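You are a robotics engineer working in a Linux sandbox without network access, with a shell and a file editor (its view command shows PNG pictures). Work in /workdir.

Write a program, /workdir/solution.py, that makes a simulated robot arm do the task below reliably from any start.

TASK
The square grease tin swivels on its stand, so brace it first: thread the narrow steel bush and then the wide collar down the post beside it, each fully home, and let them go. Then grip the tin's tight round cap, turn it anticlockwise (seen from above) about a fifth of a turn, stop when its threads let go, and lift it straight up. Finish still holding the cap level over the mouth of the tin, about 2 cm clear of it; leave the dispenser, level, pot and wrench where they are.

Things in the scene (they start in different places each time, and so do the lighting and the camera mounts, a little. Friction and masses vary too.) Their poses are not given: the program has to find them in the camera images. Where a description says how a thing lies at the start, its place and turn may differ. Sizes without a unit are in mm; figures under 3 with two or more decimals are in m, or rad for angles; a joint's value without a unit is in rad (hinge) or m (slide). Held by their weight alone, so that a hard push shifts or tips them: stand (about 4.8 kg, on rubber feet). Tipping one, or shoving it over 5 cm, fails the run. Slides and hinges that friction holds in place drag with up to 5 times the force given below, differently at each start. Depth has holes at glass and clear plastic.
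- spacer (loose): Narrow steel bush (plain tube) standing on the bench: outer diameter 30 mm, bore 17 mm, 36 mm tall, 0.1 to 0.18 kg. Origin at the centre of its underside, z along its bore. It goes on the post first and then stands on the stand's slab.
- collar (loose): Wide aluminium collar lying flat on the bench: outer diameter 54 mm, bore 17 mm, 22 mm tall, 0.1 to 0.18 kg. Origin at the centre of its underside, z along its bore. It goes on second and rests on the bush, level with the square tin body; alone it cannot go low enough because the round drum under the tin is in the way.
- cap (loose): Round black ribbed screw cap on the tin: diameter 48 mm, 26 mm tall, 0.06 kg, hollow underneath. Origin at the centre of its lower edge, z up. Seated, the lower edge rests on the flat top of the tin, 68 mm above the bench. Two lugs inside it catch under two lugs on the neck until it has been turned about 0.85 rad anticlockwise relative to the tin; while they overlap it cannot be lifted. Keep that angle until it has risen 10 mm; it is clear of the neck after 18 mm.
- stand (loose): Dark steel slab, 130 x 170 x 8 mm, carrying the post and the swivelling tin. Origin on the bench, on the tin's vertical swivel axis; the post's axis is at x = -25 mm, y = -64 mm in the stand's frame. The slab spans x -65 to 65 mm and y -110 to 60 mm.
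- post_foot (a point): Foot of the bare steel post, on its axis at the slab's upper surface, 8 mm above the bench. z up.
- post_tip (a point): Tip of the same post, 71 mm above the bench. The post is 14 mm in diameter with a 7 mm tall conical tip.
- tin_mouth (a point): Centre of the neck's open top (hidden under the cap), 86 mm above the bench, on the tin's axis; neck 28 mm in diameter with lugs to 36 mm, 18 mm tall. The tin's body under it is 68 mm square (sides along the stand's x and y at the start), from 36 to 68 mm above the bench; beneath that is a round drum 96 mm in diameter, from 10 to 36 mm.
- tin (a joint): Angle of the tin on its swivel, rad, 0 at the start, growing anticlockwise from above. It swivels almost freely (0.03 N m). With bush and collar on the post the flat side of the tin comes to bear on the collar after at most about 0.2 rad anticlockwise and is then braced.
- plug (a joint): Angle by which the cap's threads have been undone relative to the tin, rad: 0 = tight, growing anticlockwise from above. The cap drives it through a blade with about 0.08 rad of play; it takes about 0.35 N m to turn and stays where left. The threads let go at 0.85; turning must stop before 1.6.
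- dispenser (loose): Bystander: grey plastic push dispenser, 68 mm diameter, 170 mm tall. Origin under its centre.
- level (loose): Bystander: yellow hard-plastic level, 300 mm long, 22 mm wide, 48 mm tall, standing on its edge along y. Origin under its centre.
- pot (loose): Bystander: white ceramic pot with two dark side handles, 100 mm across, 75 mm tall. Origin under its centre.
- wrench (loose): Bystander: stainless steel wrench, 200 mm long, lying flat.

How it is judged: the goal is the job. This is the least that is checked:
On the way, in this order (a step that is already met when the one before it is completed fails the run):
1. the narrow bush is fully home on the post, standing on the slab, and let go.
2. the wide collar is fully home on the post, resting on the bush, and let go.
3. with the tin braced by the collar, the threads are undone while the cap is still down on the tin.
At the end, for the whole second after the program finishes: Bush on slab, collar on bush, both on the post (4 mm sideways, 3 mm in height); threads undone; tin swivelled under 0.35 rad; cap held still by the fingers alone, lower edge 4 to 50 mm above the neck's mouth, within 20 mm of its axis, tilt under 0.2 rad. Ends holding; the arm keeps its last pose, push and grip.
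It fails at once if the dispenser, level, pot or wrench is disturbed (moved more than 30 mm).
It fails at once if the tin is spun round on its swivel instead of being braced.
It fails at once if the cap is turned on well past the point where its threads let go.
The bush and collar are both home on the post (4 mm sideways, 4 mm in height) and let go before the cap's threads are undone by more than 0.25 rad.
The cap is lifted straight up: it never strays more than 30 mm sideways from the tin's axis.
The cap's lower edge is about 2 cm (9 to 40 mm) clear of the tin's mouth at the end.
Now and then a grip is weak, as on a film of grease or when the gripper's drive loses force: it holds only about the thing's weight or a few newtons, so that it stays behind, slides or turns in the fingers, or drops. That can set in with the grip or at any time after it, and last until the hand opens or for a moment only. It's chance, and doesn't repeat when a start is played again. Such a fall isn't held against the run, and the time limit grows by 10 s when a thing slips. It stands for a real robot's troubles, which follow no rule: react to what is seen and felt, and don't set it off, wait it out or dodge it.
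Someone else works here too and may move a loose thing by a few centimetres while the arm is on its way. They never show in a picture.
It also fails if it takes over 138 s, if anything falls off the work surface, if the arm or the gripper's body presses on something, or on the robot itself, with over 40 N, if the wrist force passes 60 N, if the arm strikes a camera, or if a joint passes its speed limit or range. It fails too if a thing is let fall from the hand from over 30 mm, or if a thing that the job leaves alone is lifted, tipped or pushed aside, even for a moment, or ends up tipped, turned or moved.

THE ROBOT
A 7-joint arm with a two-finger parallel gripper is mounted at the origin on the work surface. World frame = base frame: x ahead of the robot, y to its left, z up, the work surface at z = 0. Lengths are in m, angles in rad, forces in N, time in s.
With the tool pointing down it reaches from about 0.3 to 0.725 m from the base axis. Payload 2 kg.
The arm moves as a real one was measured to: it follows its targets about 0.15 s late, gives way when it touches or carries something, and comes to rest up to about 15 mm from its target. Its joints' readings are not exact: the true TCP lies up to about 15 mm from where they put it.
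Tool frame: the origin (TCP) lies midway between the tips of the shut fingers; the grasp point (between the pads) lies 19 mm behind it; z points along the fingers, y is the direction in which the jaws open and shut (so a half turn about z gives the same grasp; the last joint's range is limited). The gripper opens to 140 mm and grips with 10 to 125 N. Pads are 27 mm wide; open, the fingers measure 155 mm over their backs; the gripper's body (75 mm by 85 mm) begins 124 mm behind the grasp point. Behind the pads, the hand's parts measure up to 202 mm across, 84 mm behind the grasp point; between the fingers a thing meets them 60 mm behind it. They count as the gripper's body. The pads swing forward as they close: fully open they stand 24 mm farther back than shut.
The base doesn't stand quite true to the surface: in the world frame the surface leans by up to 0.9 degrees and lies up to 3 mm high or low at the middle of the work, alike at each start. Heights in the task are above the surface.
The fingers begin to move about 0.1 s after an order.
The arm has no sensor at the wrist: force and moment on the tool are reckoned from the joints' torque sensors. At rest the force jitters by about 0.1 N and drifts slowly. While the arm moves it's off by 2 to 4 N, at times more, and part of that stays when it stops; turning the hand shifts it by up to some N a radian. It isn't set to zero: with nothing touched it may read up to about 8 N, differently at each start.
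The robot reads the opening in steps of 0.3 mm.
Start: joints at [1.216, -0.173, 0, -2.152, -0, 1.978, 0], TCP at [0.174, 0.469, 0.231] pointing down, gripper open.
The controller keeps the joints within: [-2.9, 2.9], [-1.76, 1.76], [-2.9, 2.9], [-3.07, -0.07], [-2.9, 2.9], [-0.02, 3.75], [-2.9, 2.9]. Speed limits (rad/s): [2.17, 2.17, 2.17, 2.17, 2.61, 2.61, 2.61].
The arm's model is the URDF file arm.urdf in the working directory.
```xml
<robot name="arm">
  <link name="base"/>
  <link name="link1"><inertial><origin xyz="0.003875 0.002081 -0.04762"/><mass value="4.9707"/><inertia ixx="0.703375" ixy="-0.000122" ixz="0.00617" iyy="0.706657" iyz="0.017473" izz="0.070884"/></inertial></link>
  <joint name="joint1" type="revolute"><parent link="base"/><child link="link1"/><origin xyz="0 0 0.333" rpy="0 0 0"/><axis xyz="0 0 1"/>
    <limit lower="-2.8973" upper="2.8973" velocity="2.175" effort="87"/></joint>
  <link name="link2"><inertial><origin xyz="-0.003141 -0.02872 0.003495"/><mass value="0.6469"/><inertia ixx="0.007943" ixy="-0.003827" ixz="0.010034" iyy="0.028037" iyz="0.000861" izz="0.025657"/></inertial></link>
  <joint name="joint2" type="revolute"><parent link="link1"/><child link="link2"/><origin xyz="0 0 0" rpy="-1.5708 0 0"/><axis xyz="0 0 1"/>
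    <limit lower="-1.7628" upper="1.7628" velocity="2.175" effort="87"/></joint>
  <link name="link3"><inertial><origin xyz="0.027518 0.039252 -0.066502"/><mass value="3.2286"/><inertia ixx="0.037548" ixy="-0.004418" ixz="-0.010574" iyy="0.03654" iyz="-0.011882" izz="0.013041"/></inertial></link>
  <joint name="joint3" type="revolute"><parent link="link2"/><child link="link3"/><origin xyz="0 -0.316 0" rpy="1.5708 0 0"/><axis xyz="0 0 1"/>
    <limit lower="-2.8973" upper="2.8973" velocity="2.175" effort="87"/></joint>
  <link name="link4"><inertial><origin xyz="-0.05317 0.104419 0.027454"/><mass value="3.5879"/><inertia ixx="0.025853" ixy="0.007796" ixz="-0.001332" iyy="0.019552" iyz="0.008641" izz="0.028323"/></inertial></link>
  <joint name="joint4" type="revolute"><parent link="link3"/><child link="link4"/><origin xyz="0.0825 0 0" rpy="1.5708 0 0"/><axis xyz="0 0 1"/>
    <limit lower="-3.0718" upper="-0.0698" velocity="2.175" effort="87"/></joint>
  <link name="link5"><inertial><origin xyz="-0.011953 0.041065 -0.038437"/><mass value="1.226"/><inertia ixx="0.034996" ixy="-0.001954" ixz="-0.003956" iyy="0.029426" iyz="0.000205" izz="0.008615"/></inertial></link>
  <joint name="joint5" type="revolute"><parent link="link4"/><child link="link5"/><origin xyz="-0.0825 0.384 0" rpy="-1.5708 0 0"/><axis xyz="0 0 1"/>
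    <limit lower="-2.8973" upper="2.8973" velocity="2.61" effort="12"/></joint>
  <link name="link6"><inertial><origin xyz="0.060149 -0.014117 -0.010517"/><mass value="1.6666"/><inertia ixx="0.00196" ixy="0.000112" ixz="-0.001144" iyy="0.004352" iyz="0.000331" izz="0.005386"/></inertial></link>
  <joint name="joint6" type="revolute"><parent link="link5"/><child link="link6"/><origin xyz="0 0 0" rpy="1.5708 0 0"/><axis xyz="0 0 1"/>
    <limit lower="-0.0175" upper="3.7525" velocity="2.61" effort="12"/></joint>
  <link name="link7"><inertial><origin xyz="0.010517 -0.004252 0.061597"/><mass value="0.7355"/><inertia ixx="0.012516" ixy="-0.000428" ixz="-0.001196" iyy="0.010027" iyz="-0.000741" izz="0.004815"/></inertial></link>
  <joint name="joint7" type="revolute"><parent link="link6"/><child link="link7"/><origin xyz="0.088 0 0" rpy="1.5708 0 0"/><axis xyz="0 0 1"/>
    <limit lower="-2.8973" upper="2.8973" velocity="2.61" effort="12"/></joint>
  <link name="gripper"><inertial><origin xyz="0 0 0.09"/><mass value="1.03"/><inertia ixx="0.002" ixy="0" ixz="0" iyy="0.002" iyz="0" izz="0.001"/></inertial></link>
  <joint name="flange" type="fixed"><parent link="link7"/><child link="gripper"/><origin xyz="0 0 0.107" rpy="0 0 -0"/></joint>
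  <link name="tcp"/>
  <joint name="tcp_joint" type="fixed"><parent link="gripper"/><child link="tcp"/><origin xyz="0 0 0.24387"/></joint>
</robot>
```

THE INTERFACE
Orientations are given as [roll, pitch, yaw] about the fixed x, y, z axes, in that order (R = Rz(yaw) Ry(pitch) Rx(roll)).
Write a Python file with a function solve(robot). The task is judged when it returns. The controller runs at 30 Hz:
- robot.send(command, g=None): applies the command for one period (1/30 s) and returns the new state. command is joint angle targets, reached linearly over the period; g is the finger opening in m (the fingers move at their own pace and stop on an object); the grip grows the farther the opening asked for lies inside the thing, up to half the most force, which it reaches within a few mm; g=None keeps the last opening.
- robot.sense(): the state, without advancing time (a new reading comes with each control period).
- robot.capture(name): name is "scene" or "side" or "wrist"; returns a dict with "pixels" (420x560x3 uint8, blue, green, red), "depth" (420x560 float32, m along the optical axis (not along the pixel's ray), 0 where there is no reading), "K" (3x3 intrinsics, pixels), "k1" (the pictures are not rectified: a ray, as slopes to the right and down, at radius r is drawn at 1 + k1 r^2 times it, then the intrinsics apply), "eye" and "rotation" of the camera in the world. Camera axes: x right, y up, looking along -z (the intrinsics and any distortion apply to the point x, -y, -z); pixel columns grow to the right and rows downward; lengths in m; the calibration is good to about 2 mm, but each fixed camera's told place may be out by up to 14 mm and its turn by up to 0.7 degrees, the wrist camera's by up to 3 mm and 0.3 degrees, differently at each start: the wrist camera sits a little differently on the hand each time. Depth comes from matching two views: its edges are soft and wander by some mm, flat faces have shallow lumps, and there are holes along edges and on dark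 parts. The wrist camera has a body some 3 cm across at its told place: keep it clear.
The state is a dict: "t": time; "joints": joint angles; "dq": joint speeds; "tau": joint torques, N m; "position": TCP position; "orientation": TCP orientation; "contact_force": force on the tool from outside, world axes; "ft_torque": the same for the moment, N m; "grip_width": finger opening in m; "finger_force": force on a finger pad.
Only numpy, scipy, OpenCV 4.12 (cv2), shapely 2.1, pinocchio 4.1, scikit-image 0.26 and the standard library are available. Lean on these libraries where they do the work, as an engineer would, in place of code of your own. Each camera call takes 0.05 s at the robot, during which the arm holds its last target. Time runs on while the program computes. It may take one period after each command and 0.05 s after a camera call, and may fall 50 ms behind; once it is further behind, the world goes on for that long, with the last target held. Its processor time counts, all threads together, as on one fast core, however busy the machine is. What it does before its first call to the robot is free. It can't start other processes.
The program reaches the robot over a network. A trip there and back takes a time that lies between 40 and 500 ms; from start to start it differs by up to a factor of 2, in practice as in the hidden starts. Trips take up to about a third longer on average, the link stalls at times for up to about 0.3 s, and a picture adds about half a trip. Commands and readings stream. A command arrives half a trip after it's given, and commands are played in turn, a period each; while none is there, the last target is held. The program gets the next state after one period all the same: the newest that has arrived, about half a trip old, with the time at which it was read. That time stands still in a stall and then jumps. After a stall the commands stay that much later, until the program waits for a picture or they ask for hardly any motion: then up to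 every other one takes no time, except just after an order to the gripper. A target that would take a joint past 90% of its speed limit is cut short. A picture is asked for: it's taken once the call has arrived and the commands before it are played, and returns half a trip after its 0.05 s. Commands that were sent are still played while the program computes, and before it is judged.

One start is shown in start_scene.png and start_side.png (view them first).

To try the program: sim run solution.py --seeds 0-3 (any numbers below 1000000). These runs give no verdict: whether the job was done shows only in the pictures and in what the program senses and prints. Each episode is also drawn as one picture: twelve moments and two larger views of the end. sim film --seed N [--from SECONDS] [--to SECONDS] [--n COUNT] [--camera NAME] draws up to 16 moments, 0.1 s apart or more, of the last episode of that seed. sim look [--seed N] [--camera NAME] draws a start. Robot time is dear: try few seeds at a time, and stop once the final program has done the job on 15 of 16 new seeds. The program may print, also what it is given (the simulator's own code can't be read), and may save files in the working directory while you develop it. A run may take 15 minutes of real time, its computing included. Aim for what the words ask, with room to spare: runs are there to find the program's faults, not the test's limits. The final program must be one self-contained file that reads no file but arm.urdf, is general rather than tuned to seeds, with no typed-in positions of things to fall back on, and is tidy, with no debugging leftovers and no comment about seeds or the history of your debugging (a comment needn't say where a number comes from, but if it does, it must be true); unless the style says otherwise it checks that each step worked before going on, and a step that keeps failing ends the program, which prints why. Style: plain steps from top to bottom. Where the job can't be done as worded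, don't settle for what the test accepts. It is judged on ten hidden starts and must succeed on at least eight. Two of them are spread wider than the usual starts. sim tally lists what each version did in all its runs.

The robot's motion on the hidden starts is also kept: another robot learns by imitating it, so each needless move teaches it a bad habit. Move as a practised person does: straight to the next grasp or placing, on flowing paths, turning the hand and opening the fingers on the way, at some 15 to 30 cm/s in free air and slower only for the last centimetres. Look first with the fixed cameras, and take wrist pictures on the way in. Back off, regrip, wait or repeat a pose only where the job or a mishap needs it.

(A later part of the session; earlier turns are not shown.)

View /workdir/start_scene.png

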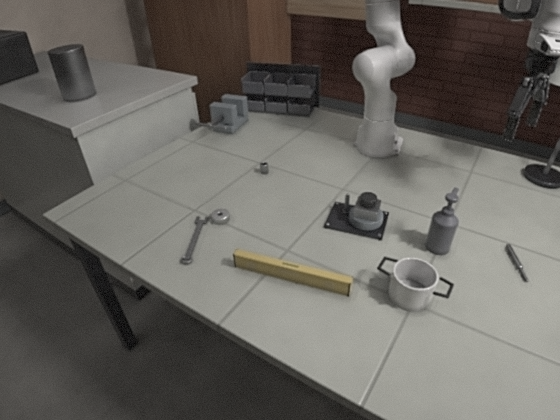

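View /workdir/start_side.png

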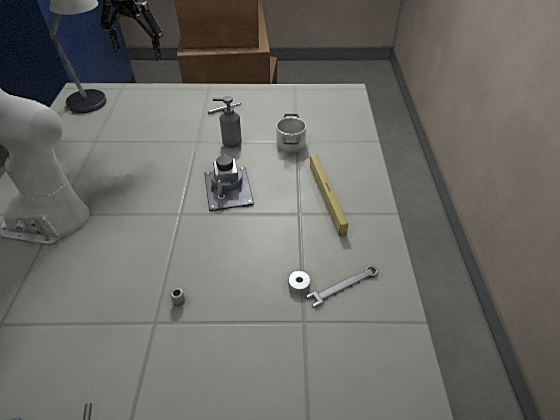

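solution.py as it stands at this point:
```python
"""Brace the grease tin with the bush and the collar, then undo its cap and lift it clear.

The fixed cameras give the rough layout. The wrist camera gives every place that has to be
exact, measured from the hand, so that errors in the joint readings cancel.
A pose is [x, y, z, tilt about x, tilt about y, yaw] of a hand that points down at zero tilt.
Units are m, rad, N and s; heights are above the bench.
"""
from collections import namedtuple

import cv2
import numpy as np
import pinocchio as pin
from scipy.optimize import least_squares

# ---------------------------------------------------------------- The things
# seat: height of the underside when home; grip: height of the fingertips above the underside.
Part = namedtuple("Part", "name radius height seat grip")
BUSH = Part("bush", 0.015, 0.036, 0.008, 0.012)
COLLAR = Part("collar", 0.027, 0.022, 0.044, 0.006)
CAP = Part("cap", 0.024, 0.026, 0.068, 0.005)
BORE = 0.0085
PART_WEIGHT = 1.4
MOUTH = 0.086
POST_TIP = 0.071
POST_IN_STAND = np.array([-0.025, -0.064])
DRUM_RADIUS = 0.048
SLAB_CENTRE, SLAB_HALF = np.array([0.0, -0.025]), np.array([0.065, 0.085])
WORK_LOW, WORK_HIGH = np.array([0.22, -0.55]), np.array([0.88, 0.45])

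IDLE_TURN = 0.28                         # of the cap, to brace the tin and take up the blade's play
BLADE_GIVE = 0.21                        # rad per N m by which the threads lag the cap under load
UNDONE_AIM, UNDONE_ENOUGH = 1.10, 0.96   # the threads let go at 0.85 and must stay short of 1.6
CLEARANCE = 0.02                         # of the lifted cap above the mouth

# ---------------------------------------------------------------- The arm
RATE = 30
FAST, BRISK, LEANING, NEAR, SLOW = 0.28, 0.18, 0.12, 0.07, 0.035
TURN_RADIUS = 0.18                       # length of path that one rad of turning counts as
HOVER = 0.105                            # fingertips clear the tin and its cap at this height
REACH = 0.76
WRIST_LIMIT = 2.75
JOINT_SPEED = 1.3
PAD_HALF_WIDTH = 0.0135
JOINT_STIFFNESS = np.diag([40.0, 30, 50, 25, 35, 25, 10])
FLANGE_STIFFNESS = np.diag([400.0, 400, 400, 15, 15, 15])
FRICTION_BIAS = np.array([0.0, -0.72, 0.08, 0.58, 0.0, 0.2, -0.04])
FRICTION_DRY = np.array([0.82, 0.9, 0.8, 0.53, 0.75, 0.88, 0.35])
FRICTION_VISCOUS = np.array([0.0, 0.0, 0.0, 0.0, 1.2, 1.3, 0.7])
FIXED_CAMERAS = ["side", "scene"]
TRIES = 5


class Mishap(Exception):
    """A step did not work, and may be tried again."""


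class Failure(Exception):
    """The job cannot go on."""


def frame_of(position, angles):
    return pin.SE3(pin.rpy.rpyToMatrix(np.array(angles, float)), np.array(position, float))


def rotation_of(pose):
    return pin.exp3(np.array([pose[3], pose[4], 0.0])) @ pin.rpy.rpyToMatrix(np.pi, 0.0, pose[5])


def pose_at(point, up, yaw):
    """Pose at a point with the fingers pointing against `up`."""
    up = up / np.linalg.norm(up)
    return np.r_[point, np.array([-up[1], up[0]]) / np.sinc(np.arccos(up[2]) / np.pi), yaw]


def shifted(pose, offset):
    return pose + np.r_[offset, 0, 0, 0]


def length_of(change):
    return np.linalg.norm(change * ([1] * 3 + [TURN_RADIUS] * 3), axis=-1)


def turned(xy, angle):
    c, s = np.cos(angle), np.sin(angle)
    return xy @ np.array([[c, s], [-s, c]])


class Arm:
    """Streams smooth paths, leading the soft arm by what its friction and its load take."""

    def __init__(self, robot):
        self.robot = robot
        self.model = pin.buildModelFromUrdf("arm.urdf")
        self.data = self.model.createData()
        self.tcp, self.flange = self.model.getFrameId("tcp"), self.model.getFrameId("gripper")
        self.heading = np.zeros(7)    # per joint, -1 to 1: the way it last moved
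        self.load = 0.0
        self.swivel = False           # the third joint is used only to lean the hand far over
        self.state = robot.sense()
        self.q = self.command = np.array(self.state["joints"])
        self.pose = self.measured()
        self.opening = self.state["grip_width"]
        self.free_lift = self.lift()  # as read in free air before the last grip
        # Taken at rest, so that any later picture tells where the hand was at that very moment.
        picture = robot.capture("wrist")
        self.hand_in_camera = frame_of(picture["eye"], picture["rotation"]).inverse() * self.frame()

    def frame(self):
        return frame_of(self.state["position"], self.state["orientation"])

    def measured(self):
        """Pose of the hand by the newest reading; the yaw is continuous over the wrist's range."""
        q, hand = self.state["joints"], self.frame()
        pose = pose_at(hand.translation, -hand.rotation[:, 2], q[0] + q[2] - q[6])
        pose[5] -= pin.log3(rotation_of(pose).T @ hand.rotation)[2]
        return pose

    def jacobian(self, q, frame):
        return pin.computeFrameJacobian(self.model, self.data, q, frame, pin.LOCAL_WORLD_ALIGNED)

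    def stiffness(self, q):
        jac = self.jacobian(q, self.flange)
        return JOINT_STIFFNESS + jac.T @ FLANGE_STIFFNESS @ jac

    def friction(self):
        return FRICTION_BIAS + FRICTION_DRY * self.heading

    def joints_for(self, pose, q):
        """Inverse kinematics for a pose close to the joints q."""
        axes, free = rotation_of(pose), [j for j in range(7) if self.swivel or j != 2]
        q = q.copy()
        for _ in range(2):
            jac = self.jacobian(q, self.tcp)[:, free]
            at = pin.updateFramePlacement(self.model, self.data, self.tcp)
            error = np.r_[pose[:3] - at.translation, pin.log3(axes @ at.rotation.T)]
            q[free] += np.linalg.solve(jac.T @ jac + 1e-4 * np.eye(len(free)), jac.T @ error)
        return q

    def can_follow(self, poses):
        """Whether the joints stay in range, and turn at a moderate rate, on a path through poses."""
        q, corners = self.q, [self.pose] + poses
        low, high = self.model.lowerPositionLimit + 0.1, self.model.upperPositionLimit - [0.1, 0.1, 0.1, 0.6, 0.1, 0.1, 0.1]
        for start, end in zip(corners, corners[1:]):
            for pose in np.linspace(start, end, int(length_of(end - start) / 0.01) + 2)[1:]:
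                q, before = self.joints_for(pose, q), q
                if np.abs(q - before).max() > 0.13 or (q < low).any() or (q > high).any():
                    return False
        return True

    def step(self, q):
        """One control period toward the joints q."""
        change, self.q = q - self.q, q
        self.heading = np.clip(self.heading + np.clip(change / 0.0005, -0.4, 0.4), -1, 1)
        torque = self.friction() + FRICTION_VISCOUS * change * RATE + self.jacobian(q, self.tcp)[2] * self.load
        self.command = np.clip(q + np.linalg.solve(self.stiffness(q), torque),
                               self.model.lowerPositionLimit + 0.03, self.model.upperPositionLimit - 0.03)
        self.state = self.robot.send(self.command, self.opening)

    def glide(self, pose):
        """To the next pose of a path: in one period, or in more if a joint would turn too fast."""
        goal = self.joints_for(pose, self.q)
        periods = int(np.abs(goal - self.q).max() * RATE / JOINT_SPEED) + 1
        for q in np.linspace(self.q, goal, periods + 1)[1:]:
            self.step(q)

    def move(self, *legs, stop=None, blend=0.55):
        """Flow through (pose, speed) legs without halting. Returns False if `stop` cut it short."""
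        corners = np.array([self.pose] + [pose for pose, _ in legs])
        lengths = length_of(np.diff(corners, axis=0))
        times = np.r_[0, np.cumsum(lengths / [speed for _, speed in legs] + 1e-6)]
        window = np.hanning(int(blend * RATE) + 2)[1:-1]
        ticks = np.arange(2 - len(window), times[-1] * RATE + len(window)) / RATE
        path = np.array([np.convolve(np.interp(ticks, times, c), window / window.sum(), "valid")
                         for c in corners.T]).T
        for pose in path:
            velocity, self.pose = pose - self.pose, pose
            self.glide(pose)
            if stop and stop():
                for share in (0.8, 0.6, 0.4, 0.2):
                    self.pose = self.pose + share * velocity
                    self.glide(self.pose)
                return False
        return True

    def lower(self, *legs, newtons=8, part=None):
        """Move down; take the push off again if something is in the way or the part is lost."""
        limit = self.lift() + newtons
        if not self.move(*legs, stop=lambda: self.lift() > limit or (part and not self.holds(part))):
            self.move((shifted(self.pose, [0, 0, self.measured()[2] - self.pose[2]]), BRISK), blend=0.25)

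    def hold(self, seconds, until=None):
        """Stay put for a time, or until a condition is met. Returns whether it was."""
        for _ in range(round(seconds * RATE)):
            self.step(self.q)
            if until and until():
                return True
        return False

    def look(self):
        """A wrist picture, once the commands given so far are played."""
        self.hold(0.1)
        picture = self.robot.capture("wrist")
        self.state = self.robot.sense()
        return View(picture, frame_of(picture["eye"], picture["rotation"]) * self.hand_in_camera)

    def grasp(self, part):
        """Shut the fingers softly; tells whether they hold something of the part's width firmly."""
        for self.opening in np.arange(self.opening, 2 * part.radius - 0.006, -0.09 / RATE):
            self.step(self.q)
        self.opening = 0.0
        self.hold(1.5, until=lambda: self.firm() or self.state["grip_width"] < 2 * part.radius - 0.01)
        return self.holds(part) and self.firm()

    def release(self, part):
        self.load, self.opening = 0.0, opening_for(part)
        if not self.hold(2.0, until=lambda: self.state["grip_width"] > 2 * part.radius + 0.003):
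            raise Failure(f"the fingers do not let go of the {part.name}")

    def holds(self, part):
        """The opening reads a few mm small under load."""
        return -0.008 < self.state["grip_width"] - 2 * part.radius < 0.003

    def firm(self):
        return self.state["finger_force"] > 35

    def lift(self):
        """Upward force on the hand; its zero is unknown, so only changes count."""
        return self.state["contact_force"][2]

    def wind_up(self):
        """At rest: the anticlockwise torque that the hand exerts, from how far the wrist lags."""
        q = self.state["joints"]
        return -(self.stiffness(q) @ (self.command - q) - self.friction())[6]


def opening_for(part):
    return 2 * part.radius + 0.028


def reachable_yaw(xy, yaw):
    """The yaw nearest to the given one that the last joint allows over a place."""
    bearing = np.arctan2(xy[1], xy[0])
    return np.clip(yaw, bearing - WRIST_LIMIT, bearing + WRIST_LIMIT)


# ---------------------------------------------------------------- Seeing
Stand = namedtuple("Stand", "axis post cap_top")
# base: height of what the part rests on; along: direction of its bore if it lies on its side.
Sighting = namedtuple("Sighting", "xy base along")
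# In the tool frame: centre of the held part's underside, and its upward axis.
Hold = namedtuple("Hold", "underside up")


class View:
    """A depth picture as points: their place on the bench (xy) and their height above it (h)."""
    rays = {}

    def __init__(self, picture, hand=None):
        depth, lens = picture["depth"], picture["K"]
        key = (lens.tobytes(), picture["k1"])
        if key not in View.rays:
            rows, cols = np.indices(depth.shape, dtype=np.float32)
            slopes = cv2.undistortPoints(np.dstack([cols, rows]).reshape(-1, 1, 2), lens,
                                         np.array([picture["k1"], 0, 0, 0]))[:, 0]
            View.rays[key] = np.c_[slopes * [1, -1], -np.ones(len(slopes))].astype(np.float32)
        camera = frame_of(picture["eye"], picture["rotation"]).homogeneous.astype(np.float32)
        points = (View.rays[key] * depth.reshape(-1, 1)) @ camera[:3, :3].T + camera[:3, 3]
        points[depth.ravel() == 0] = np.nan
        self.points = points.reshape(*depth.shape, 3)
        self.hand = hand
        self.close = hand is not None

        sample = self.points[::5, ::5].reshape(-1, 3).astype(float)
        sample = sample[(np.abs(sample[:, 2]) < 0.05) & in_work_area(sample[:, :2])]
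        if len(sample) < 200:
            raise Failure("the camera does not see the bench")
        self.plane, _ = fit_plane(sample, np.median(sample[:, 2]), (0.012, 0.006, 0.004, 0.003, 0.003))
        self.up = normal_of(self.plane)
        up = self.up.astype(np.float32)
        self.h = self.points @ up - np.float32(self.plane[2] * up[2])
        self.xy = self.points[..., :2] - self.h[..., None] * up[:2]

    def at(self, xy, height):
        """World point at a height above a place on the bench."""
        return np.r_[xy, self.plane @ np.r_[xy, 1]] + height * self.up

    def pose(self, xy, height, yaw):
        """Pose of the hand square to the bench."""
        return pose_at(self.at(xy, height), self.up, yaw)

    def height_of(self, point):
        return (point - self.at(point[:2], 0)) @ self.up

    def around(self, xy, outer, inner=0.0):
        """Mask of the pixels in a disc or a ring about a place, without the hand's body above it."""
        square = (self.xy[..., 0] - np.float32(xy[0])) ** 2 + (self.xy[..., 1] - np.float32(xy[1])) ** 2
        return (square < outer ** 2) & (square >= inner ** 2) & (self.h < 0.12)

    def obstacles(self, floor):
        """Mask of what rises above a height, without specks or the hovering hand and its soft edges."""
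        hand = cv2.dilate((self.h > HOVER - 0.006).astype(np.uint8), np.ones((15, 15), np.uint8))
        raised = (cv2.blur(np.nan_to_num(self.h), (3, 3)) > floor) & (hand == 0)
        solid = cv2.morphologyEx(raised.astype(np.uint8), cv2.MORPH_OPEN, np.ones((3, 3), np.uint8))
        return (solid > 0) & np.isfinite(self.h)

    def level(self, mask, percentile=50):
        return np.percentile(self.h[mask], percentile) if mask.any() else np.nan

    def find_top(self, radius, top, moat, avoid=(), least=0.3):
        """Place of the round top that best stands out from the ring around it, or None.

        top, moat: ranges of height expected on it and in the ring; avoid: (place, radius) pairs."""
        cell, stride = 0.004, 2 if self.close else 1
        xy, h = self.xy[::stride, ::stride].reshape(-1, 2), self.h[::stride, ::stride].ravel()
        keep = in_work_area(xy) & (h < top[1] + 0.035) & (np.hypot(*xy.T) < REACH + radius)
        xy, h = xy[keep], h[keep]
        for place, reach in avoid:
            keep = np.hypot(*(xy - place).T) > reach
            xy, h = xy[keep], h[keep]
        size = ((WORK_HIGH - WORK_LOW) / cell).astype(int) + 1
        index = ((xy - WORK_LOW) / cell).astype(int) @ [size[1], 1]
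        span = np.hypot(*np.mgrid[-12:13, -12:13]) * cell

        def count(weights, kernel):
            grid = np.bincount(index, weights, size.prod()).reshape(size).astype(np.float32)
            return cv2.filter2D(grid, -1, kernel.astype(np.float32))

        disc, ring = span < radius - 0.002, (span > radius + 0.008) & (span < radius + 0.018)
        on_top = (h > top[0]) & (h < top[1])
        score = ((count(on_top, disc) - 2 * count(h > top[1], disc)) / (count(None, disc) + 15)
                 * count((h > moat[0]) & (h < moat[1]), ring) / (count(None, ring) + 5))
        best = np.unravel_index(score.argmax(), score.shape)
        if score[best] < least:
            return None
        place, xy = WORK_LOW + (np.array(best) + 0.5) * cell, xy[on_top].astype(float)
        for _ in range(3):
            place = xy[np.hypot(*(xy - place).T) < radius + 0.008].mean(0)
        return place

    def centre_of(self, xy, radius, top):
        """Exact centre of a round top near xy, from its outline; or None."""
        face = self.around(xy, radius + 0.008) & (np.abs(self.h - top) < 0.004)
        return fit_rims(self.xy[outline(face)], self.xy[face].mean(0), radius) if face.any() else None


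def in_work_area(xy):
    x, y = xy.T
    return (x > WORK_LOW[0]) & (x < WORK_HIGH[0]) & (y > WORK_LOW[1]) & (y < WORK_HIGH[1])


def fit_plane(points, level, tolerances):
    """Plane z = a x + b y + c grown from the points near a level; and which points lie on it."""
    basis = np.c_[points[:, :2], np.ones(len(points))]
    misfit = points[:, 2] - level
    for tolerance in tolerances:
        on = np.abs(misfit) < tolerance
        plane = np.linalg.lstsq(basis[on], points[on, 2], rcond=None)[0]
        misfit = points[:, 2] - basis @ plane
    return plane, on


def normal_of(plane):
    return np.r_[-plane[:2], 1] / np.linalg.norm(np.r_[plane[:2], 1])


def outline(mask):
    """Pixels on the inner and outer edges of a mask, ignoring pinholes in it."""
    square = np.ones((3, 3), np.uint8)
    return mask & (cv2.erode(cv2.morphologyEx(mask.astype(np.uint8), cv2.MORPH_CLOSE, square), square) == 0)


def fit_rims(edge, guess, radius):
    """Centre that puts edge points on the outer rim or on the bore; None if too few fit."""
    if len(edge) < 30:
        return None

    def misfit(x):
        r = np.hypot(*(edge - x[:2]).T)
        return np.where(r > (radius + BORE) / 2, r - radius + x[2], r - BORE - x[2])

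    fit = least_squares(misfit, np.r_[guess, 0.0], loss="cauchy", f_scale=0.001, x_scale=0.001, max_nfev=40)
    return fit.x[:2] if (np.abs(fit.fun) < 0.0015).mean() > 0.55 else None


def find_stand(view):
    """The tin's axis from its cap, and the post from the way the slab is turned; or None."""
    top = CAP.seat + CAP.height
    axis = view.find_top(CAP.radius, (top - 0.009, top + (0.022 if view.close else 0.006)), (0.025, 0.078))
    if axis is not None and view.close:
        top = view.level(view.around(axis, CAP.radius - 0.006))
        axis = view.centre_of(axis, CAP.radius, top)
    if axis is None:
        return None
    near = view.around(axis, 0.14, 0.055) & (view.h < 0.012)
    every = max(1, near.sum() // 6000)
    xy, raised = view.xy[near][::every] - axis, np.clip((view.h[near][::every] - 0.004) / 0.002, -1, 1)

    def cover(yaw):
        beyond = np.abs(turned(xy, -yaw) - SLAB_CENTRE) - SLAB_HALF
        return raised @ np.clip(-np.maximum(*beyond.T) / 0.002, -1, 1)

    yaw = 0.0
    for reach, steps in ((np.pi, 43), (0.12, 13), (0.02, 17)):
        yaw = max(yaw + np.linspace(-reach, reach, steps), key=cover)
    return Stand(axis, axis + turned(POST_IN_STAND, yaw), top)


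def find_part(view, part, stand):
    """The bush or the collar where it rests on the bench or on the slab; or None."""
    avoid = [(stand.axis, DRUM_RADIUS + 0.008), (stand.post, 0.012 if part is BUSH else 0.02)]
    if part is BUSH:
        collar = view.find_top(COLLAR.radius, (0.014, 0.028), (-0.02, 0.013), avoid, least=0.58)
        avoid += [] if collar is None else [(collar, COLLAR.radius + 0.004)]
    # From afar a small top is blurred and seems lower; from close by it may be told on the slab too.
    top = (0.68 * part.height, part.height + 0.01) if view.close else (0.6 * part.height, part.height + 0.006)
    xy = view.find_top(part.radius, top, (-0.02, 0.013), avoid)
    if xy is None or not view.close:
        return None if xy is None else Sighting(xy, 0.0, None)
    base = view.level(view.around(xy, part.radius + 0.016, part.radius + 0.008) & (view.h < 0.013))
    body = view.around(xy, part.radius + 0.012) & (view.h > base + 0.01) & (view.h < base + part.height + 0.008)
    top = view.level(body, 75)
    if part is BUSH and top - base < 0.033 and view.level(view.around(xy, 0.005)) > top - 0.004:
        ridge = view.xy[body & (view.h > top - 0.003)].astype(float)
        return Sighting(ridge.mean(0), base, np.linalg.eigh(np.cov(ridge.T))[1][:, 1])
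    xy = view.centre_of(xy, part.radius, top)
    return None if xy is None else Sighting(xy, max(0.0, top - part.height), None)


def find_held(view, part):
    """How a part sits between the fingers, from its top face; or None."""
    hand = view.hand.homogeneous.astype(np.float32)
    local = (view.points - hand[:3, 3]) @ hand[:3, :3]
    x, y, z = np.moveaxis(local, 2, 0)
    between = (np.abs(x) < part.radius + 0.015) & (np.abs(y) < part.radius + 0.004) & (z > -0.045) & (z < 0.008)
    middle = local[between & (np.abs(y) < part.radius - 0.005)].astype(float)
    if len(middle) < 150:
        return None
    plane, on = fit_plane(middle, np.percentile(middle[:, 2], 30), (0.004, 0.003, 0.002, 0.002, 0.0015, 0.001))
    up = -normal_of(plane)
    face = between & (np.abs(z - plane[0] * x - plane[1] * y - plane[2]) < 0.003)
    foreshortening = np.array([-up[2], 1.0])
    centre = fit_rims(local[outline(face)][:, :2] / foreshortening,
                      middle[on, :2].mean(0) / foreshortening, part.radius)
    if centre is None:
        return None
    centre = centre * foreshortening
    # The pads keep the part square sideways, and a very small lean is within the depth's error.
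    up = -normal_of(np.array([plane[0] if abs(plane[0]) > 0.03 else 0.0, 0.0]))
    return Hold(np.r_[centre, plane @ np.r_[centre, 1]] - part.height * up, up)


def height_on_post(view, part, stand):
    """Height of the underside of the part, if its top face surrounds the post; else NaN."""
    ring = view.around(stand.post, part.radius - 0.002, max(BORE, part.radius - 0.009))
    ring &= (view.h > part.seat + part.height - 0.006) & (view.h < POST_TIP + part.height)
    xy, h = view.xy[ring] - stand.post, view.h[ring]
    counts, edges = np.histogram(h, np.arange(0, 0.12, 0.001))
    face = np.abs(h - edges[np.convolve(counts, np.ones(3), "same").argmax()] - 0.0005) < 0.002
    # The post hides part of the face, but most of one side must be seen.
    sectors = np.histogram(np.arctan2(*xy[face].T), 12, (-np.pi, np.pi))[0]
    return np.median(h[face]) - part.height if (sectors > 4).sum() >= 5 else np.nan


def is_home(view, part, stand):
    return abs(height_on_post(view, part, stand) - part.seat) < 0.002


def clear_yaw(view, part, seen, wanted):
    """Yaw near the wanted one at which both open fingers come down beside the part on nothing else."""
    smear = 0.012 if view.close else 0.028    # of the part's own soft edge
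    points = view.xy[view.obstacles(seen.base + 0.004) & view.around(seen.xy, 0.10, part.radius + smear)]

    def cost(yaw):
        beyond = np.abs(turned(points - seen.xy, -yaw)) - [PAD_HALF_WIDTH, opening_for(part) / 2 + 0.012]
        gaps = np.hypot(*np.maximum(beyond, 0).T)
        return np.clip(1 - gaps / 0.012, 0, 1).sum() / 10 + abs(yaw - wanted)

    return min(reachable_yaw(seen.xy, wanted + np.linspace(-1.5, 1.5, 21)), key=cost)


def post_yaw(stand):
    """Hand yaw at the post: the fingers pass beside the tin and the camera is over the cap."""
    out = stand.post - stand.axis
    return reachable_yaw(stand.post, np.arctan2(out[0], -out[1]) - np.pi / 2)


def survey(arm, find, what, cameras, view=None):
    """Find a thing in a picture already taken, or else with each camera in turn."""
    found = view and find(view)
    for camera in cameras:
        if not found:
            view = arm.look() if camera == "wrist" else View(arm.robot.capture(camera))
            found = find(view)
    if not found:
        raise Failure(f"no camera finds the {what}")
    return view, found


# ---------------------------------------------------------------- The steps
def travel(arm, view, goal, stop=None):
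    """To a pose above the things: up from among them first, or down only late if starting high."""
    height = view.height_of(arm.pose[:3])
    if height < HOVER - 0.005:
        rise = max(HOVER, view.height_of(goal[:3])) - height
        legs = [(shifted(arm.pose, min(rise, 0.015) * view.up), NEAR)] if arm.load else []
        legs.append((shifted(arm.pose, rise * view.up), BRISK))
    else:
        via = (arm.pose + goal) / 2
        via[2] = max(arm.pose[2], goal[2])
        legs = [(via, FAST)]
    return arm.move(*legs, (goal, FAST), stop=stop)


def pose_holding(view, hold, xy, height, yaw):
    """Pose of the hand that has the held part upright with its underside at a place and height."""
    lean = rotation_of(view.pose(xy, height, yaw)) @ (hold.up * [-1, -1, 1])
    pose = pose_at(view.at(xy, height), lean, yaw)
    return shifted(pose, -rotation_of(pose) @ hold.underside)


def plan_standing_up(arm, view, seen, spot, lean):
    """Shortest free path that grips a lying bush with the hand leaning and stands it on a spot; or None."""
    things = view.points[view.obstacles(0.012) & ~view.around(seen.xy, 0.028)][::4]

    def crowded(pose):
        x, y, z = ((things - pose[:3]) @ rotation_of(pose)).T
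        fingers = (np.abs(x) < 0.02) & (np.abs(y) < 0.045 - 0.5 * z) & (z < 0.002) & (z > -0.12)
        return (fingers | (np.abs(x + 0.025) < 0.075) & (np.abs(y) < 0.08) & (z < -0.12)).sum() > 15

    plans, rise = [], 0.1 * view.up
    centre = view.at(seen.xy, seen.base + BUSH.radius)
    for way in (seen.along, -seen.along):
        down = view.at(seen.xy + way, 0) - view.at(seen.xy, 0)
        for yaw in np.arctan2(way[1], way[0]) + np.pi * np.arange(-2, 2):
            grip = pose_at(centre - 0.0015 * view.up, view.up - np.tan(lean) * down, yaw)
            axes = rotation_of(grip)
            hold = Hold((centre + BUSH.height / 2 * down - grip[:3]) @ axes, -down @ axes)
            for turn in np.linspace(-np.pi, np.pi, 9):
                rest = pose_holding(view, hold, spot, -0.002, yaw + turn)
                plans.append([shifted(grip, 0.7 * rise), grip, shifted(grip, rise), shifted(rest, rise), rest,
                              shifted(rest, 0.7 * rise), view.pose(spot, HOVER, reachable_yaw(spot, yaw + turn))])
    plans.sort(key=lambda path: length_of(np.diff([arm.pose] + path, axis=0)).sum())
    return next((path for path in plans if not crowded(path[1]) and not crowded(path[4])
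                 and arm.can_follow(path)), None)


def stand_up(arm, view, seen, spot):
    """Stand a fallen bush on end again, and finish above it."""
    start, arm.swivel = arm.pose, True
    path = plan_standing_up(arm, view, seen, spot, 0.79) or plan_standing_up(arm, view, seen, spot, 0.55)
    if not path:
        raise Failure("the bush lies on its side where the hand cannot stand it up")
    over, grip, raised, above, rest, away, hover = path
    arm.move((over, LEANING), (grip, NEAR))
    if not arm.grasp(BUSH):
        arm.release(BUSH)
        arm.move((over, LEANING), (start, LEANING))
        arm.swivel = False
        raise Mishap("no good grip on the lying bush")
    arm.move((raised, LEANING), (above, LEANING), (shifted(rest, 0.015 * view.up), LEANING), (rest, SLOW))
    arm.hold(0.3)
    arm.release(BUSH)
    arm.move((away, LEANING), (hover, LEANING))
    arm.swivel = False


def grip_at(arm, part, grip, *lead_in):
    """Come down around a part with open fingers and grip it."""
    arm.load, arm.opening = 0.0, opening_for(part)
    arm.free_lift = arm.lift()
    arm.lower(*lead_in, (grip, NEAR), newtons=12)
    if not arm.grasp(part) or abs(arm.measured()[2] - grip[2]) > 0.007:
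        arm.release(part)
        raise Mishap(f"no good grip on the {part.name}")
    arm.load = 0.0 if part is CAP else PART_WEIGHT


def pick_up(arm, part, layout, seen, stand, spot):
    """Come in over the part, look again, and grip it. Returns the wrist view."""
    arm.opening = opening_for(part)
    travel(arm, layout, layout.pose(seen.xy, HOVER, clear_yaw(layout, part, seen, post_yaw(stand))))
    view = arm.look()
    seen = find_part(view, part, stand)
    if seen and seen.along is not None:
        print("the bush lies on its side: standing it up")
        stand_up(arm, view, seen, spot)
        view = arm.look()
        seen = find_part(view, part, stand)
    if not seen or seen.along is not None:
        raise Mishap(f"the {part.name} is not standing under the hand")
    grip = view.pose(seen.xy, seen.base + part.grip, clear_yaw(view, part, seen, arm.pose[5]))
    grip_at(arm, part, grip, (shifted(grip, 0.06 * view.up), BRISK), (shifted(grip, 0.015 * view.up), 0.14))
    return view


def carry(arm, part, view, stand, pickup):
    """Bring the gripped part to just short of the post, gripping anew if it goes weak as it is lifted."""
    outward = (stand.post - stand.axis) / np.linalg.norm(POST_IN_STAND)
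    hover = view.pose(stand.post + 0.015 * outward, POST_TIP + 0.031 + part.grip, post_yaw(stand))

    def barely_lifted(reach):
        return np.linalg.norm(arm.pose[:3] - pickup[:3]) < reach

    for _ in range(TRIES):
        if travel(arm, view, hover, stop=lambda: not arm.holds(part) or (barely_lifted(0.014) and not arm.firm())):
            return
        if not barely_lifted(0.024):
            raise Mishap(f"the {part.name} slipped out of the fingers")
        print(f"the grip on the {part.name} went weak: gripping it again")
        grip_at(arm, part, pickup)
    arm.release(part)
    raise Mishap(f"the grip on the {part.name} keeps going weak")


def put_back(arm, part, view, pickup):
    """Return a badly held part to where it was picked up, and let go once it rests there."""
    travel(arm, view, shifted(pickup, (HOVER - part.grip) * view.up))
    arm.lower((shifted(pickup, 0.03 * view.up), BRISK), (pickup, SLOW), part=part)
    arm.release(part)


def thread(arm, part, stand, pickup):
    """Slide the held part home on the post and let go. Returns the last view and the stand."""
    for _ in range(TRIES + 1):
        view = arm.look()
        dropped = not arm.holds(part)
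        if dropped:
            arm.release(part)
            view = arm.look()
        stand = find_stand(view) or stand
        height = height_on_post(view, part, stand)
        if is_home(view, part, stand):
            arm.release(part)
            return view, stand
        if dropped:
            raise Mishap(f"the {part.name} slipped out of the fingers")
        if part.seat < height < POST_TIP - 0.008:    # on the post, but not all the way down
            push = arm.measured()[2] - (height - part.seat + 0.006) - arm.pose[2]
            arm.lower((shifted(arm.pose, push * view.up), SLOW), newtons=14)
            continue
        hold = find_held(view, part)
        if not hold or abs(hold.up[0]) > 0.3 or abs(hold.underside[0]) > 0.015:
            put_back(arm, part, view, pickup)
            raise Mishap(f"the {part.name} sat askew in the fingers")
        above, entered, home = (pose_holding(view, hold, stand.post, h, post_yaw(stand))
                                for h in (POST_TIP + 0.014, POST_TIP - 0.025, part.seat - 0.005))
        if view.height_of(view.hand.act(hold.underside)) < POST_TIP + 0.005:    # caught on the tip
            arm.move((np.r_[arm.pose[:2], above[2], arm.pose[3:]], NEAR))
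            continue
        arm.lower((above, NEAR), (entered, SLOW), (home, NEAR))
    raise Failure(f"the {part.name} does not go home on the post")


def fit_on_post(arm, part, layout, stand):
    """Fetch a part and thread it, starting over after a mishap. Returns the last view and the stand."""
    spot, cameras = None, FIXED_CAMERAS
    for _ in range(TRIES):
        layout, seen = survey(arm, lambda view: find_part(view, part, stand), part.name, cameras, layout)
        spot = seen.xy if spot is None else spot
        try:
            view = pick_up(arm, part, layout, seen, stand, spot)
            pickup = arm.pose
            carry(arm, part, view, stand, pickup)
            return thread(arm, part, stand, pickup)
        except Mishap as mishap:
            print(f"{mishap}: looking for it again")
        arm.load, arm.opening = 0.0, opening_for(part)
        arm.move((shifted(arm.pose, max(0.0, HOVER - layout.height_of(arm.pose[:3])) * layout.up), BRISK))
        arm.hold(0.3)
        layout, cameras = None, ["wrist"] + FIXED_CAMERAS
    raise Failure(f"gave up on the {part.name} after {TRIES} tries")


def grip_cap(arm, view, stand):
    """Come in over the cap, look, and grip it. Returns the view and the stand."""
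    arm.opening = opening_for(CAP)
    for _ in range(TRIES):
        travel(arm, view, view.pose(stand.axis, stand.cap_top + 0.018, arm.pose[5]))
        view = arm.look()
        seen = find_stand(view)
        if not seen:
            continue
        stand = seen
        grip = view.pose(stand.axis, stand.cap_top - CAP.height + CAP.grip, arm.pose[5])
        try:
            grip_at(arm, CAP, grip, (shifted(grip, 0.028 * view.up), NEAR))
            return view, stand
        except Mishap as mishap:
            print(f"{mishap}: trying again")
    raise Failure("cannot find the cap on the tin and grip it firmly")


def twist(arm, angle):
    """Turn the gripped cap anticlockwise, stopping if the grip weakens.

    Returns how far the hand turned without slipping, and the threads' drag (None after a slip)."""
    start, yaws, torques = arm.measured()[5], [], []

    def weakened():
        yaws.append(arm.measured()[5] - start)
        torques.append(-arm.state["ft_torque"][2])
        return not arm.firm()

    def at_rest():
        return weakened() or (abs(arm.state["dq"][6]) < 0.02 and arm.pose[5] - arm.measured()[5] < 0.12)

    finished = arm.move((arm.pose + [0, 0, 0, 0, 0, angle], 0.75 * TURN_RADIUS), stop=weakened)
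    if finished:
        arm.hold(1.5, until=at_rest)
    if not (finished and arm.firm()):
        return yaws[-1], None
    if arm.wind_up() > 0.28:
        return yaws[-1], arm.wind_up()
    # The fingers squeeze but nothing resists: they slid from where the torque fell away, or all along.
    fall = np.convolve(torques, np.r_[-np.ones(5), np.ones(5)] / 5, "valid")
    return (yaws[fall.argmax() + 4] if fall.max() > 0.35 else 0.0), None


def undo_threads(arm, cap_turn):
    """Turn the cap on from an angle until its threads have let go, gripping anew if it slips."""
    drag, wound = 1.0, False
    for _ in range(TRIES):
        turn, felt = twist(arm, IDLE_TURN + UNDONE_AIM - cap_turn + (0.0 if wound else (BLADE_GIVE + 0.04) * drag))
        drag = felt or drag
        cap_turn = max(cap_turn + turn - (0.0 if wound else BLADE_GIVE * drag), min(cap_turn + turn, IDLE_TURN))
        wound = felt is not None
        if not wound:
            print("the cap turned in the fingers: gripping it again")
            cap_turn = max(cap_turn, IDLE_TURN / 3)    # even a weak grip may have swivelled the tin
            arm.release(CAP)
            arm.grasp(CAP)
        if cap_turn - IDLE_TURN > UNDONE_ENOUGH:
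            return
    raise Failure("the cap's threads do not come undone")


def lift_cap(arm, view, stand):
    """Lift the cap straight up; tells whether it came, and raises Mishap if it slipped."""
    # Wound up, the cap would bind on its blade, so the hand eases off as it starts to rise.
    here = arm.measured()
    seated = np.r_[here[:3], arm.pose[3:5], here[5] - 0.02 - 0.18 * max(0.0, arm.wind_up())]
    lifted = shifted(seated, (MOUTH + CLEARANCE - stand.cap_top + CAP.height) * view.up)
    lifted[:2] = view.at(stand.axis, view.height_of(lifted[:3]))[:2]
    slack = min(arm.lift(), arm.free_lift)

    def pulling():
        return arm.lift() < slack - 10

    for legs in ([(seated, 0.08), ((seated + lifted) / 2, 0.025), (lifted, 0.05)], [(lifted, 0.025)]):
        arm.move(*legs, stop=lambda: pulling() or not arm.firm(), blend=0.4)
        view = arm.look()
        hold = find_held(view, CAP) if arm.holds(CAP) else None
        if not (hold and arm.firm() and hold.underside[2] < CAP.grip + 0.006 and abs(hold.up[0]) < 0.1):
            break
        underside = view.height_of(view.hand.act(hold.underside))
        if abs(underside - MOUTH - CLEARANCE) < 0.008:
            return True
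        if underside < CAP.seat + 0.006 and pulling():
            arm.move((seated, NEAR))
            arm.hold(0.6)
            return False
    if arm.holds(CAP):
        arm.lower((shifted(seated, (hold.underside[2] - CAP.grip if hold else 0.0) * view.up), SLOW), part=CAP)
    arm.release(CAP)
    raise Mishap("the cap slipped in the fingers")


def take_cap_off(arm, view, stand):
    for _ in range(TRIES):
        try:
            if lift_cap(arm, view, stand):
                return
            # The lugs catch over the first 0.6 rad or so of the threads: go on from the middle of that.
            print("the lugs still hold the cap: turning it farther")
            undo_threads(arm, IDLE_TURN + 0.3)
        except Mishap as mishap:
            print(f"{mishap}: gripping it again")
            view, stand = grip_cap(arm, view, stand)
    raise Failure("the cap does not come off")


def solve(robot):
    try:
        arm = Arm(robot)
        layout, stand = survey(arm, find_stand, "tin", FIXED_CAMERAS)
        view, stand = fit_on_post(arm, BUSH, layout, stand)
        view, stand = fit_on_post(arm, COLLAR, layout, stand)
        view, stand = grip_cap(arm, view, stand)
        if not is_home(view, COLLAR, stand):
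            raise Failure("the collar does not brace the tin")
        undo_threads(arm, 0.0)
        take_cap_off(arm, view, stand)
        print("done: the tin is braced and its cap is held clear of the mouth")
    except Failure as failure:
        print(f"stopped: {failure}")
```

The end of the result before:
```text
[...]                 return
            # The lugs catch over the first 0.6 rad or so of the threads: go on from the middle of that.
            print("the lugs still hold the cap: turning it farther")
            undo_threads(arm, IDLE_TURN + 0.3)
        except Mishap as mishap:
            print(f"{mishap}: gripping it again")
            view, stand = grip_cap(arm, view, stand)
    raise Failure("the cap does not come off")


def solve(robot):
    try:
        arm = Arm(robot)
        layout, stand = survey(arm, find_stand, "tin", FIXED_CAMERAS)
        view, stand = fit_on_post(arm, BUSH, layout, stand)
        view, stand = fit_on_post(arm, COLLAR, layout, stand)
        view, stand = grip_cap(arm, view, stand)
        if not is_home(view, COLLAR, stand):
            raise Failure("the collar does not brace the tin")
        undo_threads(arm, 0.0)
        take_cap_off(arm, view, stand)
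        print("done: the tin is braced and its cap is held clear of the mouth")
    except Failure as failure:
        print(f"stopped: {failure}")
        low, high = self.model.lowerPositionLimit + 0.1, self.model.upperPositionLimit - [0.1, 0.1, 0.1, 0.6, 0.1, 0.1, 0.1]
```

```bash
cd /workdir; python3 - <<'E'
s=open('work.py').read()
def R(a,b):
    global s
    assert s.count(a)==1,(s.count(a),a)
    s=s.replace(a,b)
R("        low, high = self.model.lowerPositionLimit + 0.1, self.model.upperPositionLimit - [0.1, 0.1, 0.1, 0.6, 0.1, 0.1, 0.1]\n",
"        low, high = self.model.lowerPositionLimit + 0.1, self.model.upperPositionLimit - 0.1\n        high[3] -= 0.5    # keep the elbow bent\n")
R("newtons=8, part","newtons=10, part")
R("# The lugs catch over the first 0.6 rad or so of the threads: go on from the middle of that.","# The threads are somewhere short of letting go; a low guess makes sure of passing that.")
R('''        spot = seen.xy if spot is None else spot
        try:
            view = pick_up(arm, part, layout, seen, stand, spot)
            pickup = arm.pose
''','''        try:
            view = pick_up(arm, part, layout, seen, stand, seen.xy if spot is None else spot)
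            pickup = arm.pose
            spot = pickup[:2] if spot is None else spot    # free bench, to stand it on should it fall
''')
R('''            arm.release(part)
            return view, stand
''','''            arm.release(part)
            print(f"the {part.name} is home, {height * 1000:.1f} mm above the bench")
            return view, stand
''')
R('''UNDONE_ENOUGH:
            return
''','''UNDONE_ENOUGH:
            print(f"the threads are undone by about {cap_turn - IDLE_TURN:.2f} rad, against {drag:.1f} N m")
            return
''')
R('''0.008:
            return True''','''0.008:
            print(f"the cap is held {(underside - MOUTH) * 1000:.0f} mm above the mouth")
            return True''')
R('print("done: the tin is braced and its cap is held clear of the mouth")','print("done")')
R("""        for self.opening in np.arange(self.opening, 2 * part.radius - 0.006, -0.09 / RATE):
""","""        for opening in np.arange(self.opening, 2 * part.radius - 0.006, -0.09 / RATE):
            self.opening = opening
""")
s=s.replace("def lift(self)","def push(self)").replace(".lift()",".push()").replace("free_lift","free_push")
open('work.py','w').write(s)
E
grep -v "# DEV" work.py > solution.py; awk 'length>120' solution.py; sim run solution.py --seeds 100-103
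```

```text
seed 100: ran (35.09 s, 0.23 s of it while the program computed)
  peaks (forces smoothed over 0.04 s; joint_speed as a share of its limit): {'wrist_N': 9.31, 'joint_speed': 0.29}
  printed:
    the bush is home, 8.1 mm above the bench
    the collar is home, 44.2 mm above the bench
    the threads are undone by about 1.18 rad, against 0.7 N m
    the cap is held 22 mm above the mouth
    done
seed 101: ran (41.36 s, 0.18 s of it while the program computed)
  peaks (forces smoothed over 0.04 s; joint_speed as a share of its limit): {'wrist_N': 10.25, 'joint_speed': 0.36}
  printed:
    the bush is home, 7.9 mm above the bench
    the collar is home, 44.0 mm above the bench
    the cap turned in the fingers: gripping it again
    the threads are undone by about 1.17 rad, against 0.7 N m
    the cap is held 22 mm above the mouth
    done
seed 102: ran (39.67 s, 0.14 s of it while the program computed)
  peaks (forces smoothed over 0.04 s; joint_speed as a share of its limit): {'wrist_N': 10.63, 'joint_speed': 0.29}; upsets: ['spacer was moved 26 mm at 4.9 s']
  printed:
    the bush is home, 8.2 mm above the bench
    the collar is home, 44.4 mm above the bench
    the threads are undone by about 1.07 rad, against 1.1 N m
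    the cap is held 21 mm above the mouth
    done
seed 103: ran (39.31 s, 0.17 s of it while the program computed)
  peaks (forces smoothed over 0.04 s; joint_speed as a share of its limit): {'wrist_N': 9.84, 'joint_speed': 0.29}; upsets: ['spacer was moved 18 mm at 4.4 s']
  printed:
    the bush is home, 8.3 mm above the bench
    the collar is home, 44.4 mm above the bench
    the threads are undone by about 1.12 rad, against 1.0 N m
    the cap is held 19 mm above the mouth
    done
seed 100 drawn, picture: /workdir/pics/film_44_100.png
seed 101 drawn, picture: /workdir/pics/film_44_101.png
seed 102 drawn, picture: /workdir/pics/film_44_102.png
seed 103 drawn, picture: /workdir/pics/film_44_103.png
4 run
```

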